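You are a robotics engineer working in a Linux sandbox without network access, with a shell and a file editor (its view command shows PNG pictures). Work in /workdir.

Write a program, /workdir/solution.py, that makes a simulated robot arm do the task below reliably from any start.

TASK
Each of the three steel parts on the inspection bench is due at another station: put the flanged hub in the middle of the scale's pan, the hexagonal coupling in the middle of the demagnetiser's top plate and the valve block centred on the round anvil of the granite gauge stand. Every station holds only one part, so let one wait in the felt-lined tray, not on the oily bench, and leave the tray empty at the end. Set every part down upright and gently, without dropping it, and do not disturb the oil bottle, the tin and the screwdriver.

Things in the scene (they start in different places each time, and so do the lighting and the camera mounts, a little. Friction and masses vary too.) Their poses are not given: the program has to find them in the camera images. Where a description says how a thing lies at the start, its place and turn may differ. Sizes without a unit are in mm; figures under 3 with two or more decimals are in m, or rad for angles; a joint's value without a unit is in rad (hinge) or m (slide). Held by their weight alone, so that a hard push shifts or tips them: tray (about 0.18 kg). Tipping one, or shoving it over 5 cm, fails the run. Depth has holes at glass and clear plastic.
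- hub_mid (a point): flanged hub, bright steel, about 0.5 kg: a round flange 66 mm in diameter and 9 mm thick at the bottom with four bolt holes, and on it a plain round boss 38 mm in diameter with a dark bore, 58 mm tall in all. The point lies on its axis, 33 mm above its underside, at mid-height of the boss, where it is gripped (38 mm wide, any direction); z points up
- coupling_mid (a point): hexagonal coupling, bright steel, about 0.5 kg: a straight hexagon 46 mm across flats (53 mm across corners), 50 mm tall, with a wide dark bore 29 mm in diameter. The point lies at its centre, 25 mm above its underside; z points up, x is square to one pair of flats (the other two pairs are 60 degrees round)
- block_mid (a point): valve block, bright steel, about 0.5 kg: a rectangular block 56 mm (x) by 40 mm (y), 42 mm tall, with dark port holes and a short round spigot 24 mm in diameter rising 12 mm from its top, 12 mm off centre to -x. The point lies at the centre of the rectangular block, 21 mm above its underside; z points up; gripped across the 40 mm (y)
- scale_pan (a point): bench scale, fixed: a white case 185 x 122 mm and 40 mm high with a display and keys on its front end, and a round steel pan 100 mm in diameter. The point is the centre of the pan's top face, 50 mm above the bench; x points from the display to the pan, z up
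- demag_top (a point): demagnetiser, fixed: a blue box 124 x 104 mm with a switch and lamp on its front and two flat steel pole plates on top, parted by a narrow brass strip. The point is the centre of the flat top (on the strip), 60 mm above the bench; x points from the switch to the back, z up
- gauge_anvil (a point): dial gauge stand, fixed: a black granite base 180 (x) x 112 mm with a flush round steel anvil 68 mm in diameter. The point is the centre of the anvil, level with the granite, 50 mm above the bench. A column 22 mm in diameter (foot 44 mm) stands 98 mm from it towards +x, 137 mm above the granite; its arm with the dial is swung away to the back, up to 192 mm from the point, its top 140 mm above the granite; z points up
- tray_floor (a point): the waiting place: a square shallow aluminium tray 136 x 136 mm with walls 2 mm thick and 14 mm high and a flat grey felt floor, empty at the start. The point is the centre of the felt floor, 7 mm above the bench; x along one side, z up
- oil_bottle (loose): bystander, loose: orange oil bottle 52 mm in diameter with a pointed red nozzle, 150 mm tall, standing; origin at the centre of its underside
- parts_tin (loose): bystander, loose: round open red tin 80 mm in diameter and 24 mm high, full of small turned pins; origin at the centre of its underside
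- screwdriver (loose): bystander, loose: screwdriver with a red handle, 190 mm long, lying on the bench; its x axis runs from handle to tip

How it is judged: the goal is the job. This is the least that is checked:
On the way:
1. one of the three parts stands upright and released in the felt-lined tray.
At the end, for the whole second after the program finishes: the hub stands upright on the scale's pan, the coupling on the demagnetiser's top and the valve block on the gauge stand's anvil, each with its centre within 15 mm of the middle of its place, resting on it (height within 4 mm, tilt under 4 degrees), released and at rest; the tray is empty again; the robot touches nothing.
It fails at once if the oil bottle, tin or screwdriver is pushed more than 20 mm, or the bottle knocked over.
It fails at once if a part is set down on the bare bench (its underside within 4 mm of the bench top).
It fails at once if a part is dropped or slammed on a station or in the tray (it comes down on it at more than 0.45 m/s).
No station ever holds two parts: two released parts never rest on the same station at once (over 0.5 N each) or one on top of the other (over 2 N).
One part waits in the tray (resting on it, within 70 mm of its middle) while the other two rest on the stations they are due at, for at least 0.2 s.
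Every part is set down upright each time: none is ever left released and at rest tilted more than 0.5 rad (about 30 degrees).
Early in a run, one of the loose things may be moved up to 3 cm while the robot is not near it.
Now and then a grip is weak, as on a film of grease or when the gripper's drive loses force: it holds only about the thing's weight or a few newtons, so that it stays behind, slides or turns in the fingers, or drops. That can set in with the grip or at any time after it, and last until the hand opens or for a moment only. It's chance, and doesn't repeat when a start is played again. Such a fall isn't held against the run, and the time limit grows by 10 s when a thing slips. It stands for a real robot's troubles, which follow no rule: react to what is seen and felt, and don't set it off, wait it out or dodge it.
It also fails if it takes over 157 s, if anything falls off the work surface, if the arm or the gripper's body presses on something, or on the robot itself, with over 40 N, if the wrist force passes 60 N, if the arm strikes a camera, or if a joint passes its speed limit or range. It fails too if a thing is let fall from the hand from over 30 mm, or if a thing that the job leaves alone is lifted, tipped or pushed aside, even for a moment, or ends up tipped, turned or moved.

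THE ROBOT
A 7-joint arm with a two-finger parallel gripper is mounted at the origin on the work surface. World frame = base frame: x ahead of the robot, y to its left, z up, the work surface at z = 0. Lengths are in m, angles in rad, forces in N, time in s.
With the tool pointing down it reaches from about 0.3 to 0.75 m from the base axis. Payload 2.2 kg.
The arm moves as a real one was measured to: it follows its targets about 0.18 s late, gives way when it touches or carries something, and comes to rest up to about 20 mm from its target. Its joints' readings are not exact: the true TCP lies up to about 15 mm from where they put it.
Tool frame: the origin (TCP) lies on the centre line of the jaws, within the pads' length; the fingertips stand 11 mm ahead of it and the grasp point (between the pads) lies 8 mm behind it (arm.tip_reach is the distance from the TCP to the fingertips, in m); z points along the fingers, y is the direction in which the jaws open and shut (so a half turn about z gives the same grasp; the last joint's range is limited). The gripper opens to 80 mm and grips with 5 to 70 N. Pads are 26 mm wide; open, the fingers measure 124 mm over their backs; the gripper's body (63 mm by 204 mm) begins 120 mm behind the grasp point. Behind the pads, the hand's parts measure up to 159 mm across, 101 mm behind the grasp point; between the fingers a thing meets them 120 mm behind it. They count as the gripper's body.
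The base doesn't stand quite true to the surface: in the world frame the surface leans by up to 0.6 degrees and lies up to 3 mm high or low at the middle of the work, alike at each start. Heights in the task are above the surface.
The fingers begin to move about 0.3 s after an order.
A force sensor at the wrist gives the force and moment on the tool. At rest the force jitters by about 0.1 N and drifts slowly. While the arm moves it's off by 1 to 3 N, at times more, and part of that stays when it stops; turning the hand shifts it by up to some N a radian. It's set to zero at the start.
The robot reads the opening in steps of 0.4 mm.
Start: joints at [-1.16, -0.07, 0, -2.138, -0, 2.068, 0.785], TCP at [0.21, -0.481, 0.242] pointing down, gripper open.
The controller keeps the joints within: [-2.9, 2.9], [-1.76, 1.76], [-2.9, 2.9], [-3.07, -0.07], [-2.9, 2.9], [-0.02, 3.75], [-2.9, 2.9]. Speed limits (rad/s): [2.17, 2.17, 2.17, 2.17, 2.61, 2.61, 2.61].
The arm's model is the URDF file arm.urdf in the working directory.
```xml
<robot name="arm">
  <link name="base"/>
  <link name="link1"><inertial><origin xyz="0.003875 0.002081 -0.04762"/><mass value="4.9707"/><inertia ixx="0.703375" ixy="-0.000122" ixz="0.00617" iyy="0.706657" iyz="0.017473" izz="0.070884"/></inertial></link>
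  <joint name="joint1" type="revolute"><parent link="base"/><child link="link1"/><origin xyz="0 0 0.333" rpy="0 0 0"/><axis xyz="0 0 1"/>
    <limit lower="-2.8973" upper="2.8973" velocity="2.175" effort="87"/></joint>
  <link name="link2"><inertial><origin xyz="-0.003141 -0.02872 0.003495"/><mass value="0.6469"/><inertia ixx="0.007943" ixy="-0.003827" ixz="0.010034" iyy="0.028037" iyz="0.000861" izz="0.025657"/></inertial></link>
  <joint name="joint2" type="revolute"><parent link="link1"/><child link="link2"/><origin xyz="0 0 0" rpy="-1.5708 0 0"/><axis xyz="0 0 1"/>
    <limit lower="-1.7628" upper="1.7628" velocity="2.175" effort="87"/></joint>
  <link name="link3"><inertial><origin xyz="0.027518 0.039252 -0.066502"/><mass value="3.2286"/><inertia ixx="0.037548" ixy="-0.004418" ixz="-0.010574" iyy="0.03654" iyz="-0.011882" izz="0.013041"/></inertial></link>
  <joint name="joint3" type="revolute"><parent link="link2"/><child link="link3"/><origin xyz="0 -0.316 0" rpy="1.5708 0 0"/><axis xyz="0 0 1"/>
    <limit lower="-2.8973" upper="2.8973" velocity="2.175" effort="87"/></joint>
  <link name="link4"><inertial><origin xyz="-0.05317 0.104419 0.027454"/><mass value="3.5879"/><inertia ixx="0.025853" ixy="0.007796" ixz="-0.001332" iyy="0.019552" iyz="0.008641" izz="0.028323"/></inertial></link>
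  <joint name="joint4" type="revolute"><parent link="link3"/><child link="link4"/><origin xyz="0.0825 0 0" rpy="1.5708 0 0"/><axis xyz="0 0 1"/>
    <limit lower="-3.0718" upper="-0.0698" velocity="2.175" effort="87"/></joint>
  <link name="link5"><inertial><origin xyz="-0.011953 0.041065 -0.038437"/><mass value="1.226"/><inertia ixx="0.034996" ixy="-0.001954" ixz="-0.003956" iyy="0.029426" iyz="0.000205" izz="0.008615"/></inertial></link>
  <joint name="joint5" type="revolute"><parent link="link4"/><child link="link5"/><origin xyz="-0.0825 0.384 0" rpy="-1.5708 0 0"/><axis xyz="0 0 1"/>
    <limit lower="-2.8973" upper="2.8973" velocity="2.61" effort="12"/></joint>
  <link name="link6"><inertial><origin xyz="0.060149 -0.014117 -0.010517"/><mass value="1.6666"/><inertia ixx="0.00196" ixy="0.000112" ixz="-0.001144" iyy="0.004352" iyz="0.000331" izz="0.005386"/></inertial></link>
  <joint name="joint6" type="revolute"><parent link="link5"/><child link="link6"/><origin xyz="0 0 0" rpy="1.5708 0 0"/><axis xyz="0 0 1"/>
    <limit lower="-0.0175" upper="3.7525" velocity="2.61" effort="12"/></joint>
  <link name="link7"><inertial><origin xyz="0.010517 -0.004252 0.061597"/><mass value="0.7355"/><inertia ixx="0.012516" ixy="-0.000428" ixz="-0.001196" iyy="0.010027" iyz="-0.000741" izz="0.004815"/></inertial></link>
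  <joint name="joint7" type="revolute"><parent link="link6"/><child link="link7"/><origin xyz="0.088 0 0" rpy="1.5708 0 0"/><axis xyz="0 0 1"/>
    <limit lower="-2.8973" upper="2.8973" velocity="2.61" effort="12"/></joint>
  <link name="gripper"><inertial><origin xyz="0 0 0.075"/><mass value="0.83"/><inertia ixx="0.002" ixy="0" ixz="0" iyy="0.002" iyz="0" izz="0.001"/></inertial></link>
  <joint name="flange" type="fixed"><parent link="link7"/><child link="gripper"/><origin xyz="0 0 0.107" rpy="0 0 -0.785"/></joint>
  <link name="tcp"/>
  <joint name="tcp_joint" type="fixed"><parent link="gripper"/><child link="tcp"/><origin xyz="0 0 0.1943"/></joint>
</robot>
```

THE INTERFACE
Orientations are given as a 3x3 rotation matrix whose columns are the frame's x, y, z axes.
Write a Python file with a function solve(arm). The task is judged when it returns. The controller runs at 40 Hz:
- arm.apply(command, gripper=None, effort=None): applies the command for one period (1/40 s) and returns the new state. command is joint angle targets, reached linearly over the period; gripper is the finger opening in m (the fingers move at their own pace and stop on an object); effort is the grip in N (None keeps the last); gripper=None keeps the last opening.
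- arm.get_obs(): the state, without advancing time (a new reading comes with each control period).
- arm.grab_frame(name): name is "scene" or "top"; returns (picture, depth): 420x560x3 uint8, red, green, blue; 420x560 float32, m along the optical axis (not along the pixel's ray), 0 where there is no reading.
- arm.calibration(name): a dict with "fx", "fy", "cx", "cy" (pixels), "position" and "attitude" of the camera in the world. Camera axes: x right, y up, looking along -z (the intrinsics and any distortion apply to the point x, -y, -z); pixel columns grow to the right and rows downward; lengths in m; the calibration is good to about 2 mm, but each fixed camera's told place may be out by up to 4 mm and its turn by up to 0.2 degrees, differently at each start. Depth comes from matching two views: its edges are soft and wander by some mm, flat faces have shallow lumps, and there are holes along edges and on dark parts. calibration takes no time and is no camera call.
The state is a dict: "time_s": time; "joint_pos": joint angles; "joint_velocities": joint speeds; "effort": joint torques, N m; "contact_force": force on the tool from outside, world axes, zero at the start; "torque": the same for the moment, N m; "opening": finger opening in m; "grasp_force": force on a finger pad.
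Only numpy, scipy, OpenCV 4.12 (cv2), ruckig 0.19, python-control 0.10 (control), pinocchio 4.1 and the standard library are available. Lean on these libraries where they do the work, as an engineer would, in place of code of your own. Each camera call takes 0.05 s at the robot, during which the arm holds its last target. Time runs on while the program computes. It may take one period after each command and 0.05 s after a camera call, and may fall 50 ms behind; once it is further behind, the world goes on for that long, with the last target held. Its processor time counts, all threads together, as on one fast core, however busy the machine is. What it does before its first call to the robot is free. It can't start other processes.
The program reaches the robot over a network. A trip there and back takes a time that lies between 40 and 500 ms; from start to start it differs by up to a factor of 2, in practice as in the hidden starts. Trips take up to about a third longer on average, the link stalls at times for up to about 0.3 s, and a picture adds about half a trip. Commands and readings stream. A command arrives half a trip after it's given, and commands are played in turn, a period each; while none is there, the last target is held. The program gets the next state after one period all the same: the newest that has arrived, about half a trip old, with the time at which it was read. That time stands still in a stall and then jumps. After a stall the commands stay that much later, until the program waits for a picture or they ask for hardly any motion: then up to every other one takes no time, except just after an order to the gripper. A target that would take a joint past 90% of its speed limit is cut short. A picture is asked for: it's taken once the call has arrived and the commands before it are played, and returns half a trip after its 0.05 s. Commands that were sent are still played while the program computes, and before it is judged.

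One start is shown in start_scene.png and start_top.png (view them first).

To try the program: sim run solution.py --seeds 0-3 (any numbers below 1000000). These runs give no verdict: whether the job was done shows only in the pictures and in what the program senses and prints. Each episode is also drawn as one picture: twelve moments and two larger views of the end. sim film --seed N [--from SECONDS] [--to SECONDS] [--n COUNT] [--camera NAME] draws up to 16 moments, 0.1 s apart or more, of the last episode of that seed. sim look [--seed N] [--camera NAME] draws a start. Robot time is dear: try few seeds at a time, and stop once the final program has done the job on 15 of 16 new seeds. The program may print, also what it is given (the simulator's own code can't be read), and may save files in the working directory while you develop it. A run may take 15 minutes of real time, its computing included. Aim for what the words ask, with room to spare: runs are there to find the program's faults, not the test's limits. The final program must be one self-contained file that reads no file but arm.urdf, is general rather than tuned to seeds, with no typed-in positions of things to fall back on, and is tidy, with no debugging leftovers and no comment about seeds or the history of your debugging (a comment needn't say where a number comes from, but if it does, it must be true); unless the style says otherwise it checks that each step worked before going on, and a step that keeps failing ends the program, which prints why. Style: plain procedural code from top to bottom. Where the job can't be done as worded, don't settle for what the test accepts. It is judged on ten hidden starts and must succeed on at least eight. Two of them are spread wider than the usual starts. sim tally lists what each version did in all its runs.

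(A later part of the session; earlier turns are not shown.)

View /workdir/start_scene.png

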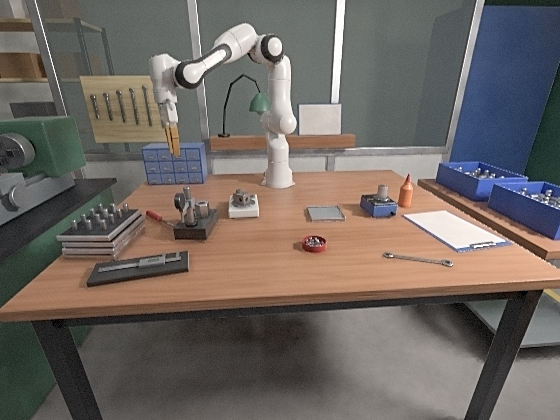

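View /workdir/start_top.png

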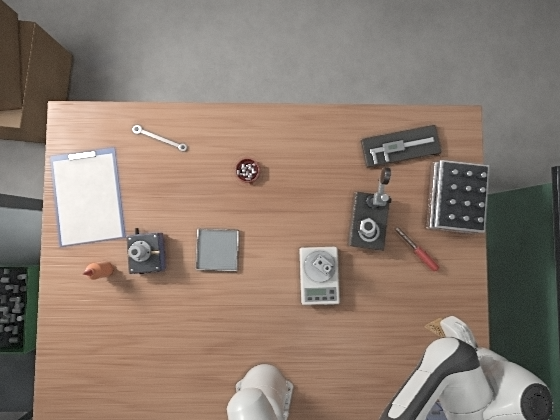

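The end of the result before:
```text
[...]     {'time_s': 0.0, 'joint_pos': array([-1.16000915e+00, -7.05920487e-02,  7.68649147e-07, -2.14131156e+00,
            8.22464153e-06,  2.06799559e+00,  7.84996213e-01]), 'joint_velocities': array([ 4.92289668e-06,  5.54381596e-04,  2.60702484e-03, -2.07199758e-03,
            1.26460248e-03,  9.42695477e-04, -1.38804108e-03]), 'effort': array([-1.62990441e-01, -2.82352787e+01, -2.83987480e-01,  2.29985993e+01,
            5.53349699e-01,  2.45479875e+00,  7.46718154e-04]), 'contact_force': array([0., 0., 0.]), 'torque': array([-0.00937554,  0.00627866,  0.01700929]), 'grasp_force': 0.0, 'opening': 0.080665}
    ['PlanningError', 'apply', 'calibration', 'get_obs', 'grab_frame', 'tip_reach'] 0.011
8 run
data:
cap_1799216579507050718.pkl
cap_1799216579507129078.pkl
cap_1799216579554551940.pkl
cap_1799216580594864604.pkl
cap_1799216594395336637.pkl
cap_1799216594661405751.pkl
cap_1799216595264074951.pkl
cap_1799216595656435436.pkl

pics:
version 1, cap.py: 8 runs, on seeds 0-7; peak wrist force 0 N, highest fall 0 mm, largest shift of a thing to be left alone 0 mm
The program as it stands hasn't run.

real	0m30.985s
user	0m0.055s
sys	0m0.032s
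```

```bash
cd /workdir; cat > common.py <<'E'
import numpy as np, pickle, glob, cv2
def caps():
    ds=[pickle.load(open(f,'rb')) for f in sorted(glob.glob('data/cap_*.pkl'))]
    return ds
def cloud(dep,c):
    v,u=np.mgrid[:420,:560]
    p=np.stack([(u-c['cx'])/c['fx']*dep,-(v-c['cy'])/c['fy']*dep,-dep],-1)
    return p@c['attitude'].T+c['position']
E
cat > v1.py <<'E'
from common import *
ds=caps()
rows=[]
for d in ds:
    print(d['cal']['top']['position'])
    im,dep=d['top'][0]; P=cloud(dep,d['cal']['top'])
    h=cv2.applyColorMap(np.clip((P[...,2]+.01)/.14*255,0,255).astype(np.uint8),cv2.COLORMAP_TURBO); h[dep==0]=0
    rows.append(np.hstack([im[90:370,:,::-1],h[90:370]]))
cv2.imwrite('a.png',cv2.resize(np.vstack(rows[:4]),None,fx=1.6,fy=1.6));cv2.imwrite('b.png',cv2.resize(np.vstack(rows[4:]),None,fx=1.6,fy=1.6))
E
python v1.py; cat arm.urdf | head -5
```

View /workdir/a.png

View /workdir/b.png

```text
[ 0.47483124 -0.02820649  1.28776664]
[ 0.490039   -0.03804725  1.26524671]
[ 0.49773489 -0.02721287  1.2923507 ]
[ 0.48448326 -0.01029154  1.29089818]
[ 0.48381299 -0.01571949  1.2791715 ]
[ 0.47544401 -0.04101463  1.29204767]
[ 0.47225847 -0.03659352  1.27125319]
[ 0.51185544 -0.04221542  1.28039465]
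<robot name="arm">
  <link name="base"/>
  <link name="link1"><inertial><origin xyz="0.003875 0.002081 -0.04762"/><mass value="4.9707"/><inertia ixx="0.703375" ixy="-0.000122" ixz="0.00617" iyy="0.706657" iyz="0.017473" izz="0.070884"/></inertial></link>
  <joint name="joint1" type="revolute"><parent link="base"/><child link="link1"/><origin xyz="0 0 0.333" rpy="0 0 0"/><axis xyz="0 0 1"/>
    <limit lower="-2.8973" upper="2.8973" velocity="2.175" effort="87"/></joint>
```

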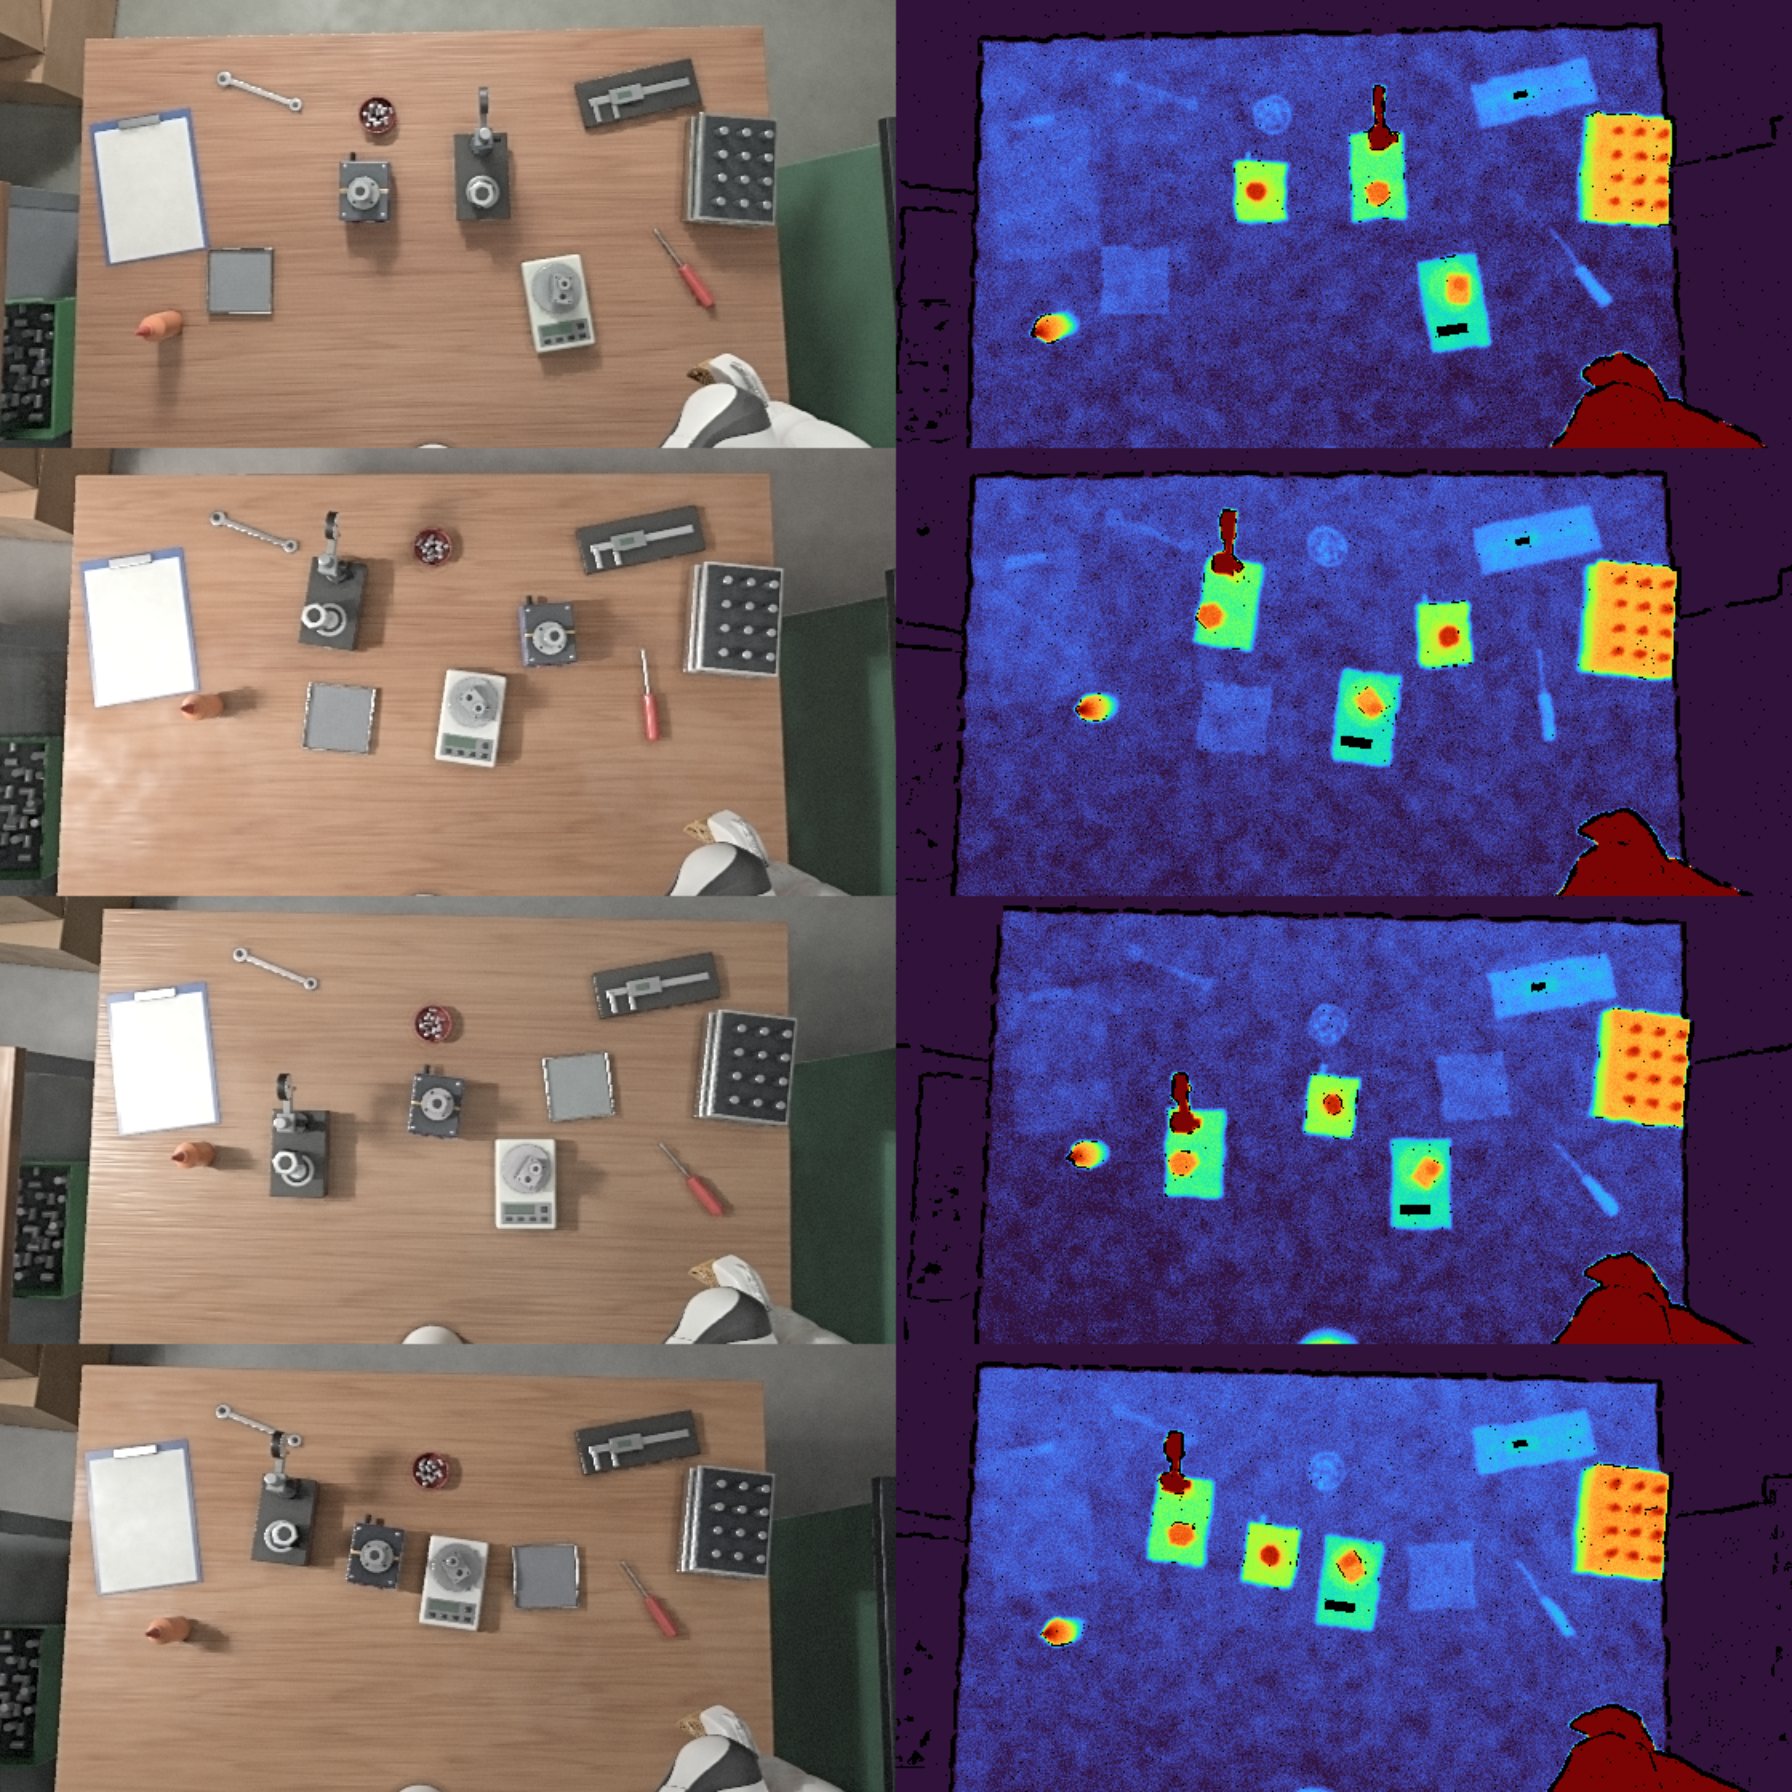

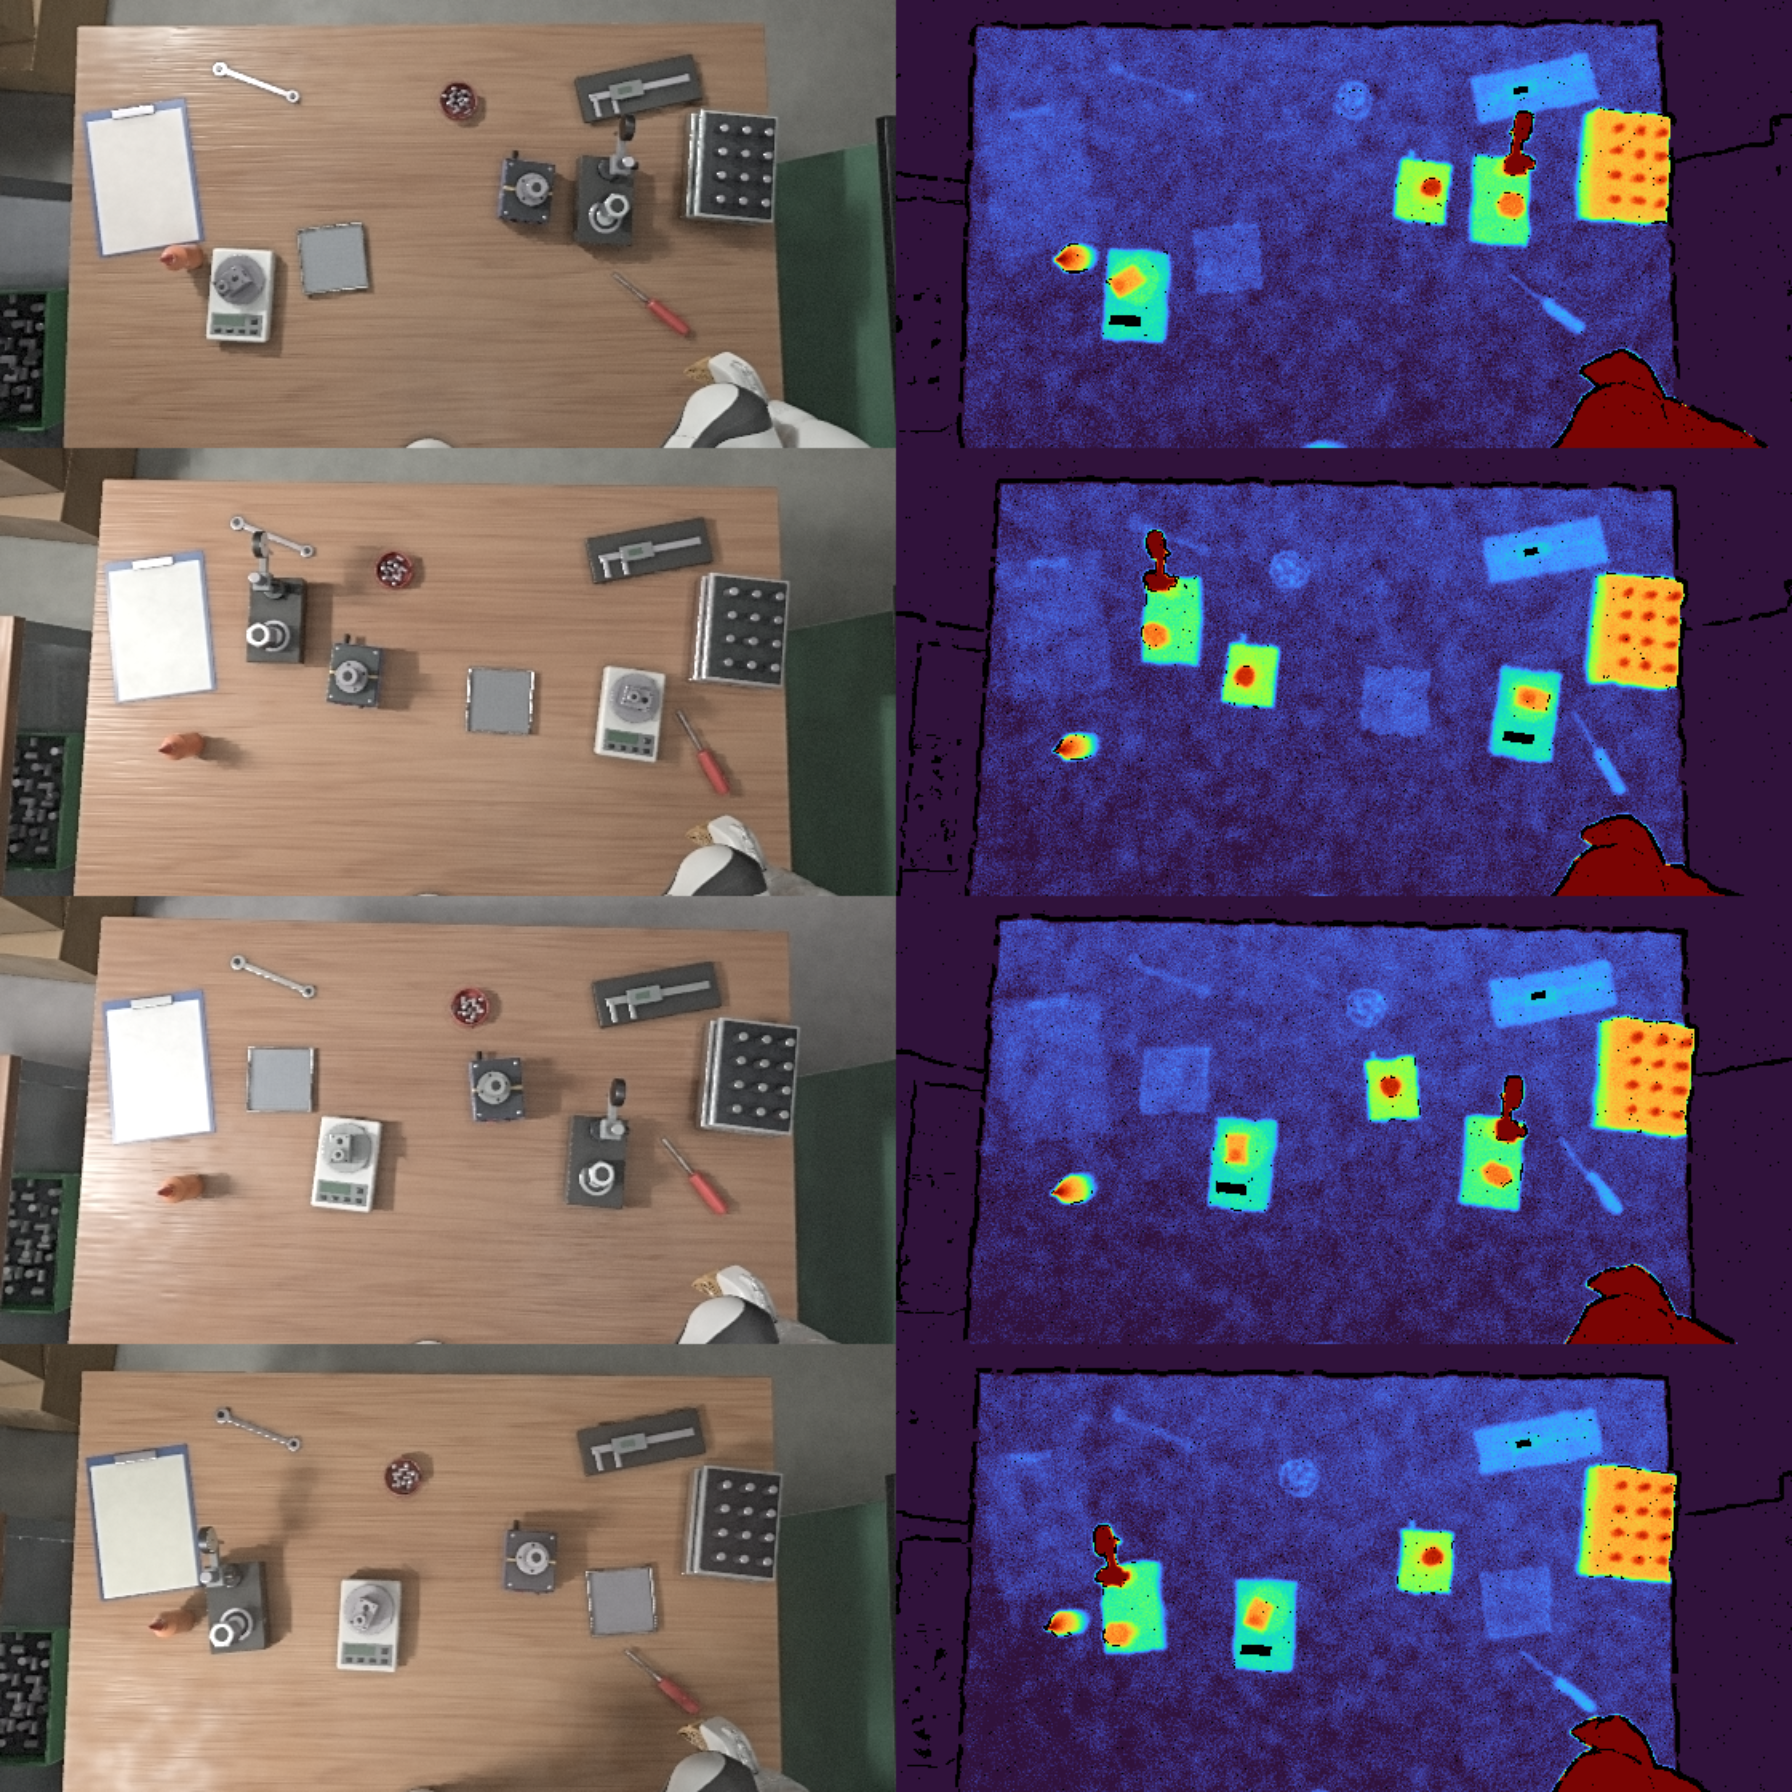

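```bash
cd /workdir; cat > v2.py <<'E'
from common import *
from scipy import ndimage as ndi
ds=caps()
def proj(P,c):
    p=(P-c['position'])@c['attitude']
    return np.stack([c['cx']+c['fx']*p[...,0]/-p[...,2],c['cy']-c['fy']*p[...,1]/-p[...,2]],-1)
rows=[]
for d in ds[:5]:
    c=d['cal']['top']
    im=np.mean([f[0] for f in d['top']],0).astype(np.uint8); D=np.array([f[1] for f in d['top']]); n=(D>0).sum(0); dep=D.sum(0)/np.maximum(n,1)
    P=cloud(dep,c)
    ok=(D>0).all(0)&(abs(P[...,2])<.008); print('frame noise',D.std(0,ddof=1)[ok].mean(), 'spatial',P[...,2][ok].std(), 'img noise',np.std([f[0] for f in d['top']],0,ddof=1).mean())
    m=(P[...,2]>.08)&(P[...,2]<.125)&(abs(P[...,1])<.48)&(P[...,0]>.3)&(dep>0)
    m=ndi.binary_opening(m,iterations=3)
    l,k=ndi.label(m); r=[]
    for i in range(1,k+1):
        if (l==i).sum()<100 or len(r)>=6: continue
        ctr=P[l==i].mean(0); 
        g=np.linspace(.06,-.06,300); G=np.stack([ctr[0]+g[:,None]+0*g,ctr[1]+g+0*g[:,None],np.full((300,300),ctr[2])],-1)
        uv=proj(G,c).astype(np.float32)
        r.append(cv2.remap(im,uv,None,cv2.INTER_CUBIC)[...,::-1])
        h=cv2.remap(P[...,2].astype(np.float32),uv,None,cv2.INTER_NEAREST)
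        r.append(cv2.applyColorMap(np.clip((h-.04)/.09*255,0,255).astype(np.uint8),cv2.COLORMAP_TURBO))
    while len(r)<6:r.append(np.zeros((300,300,3),np.uint8))
    rows.append(np.hstack(r))
cv2.imwrite('a.png',np.vstack(rows))
d=ds[0]; im,dep=d['scene'][0]; P=cloud(dep,d['cal']['scene'])
h=cv2.applyColorMap(np.clip((P[...,2]+.01)/.4*255,0,255).astype(np.uint8),cv2.COLORMAP_TURBO); h[dep==0]=0
cv2.imwrite('b.png',cv2.resize(np.vstack([im[40:290,100:480,::-1],h[40:290,100:480]]),None,fx=3.5,fy=3.5,interpolation=cv2.INTER_CUBIC))
E
python v2.py
```

View /workdir/a.png

View /workdir/b.png

```text
frame noise 0.0023943505 spatial 0.003212941779125296 img noise 1.5484193753072275
frame noise 0.0023461666 spatial 0.0032129327107475007 img noise 1.5503388921905286
frame noise 0.0024483874 spatial 0.0031909344877646085 img noise 1.6440611545596109
frame noise 0.0024041322 spatial 0.003755334644859706 img noise 1.8142956081549204
frame noise 0.0023877611 spatial 0.003021426396446091 img noise 1.7157198052920146
```

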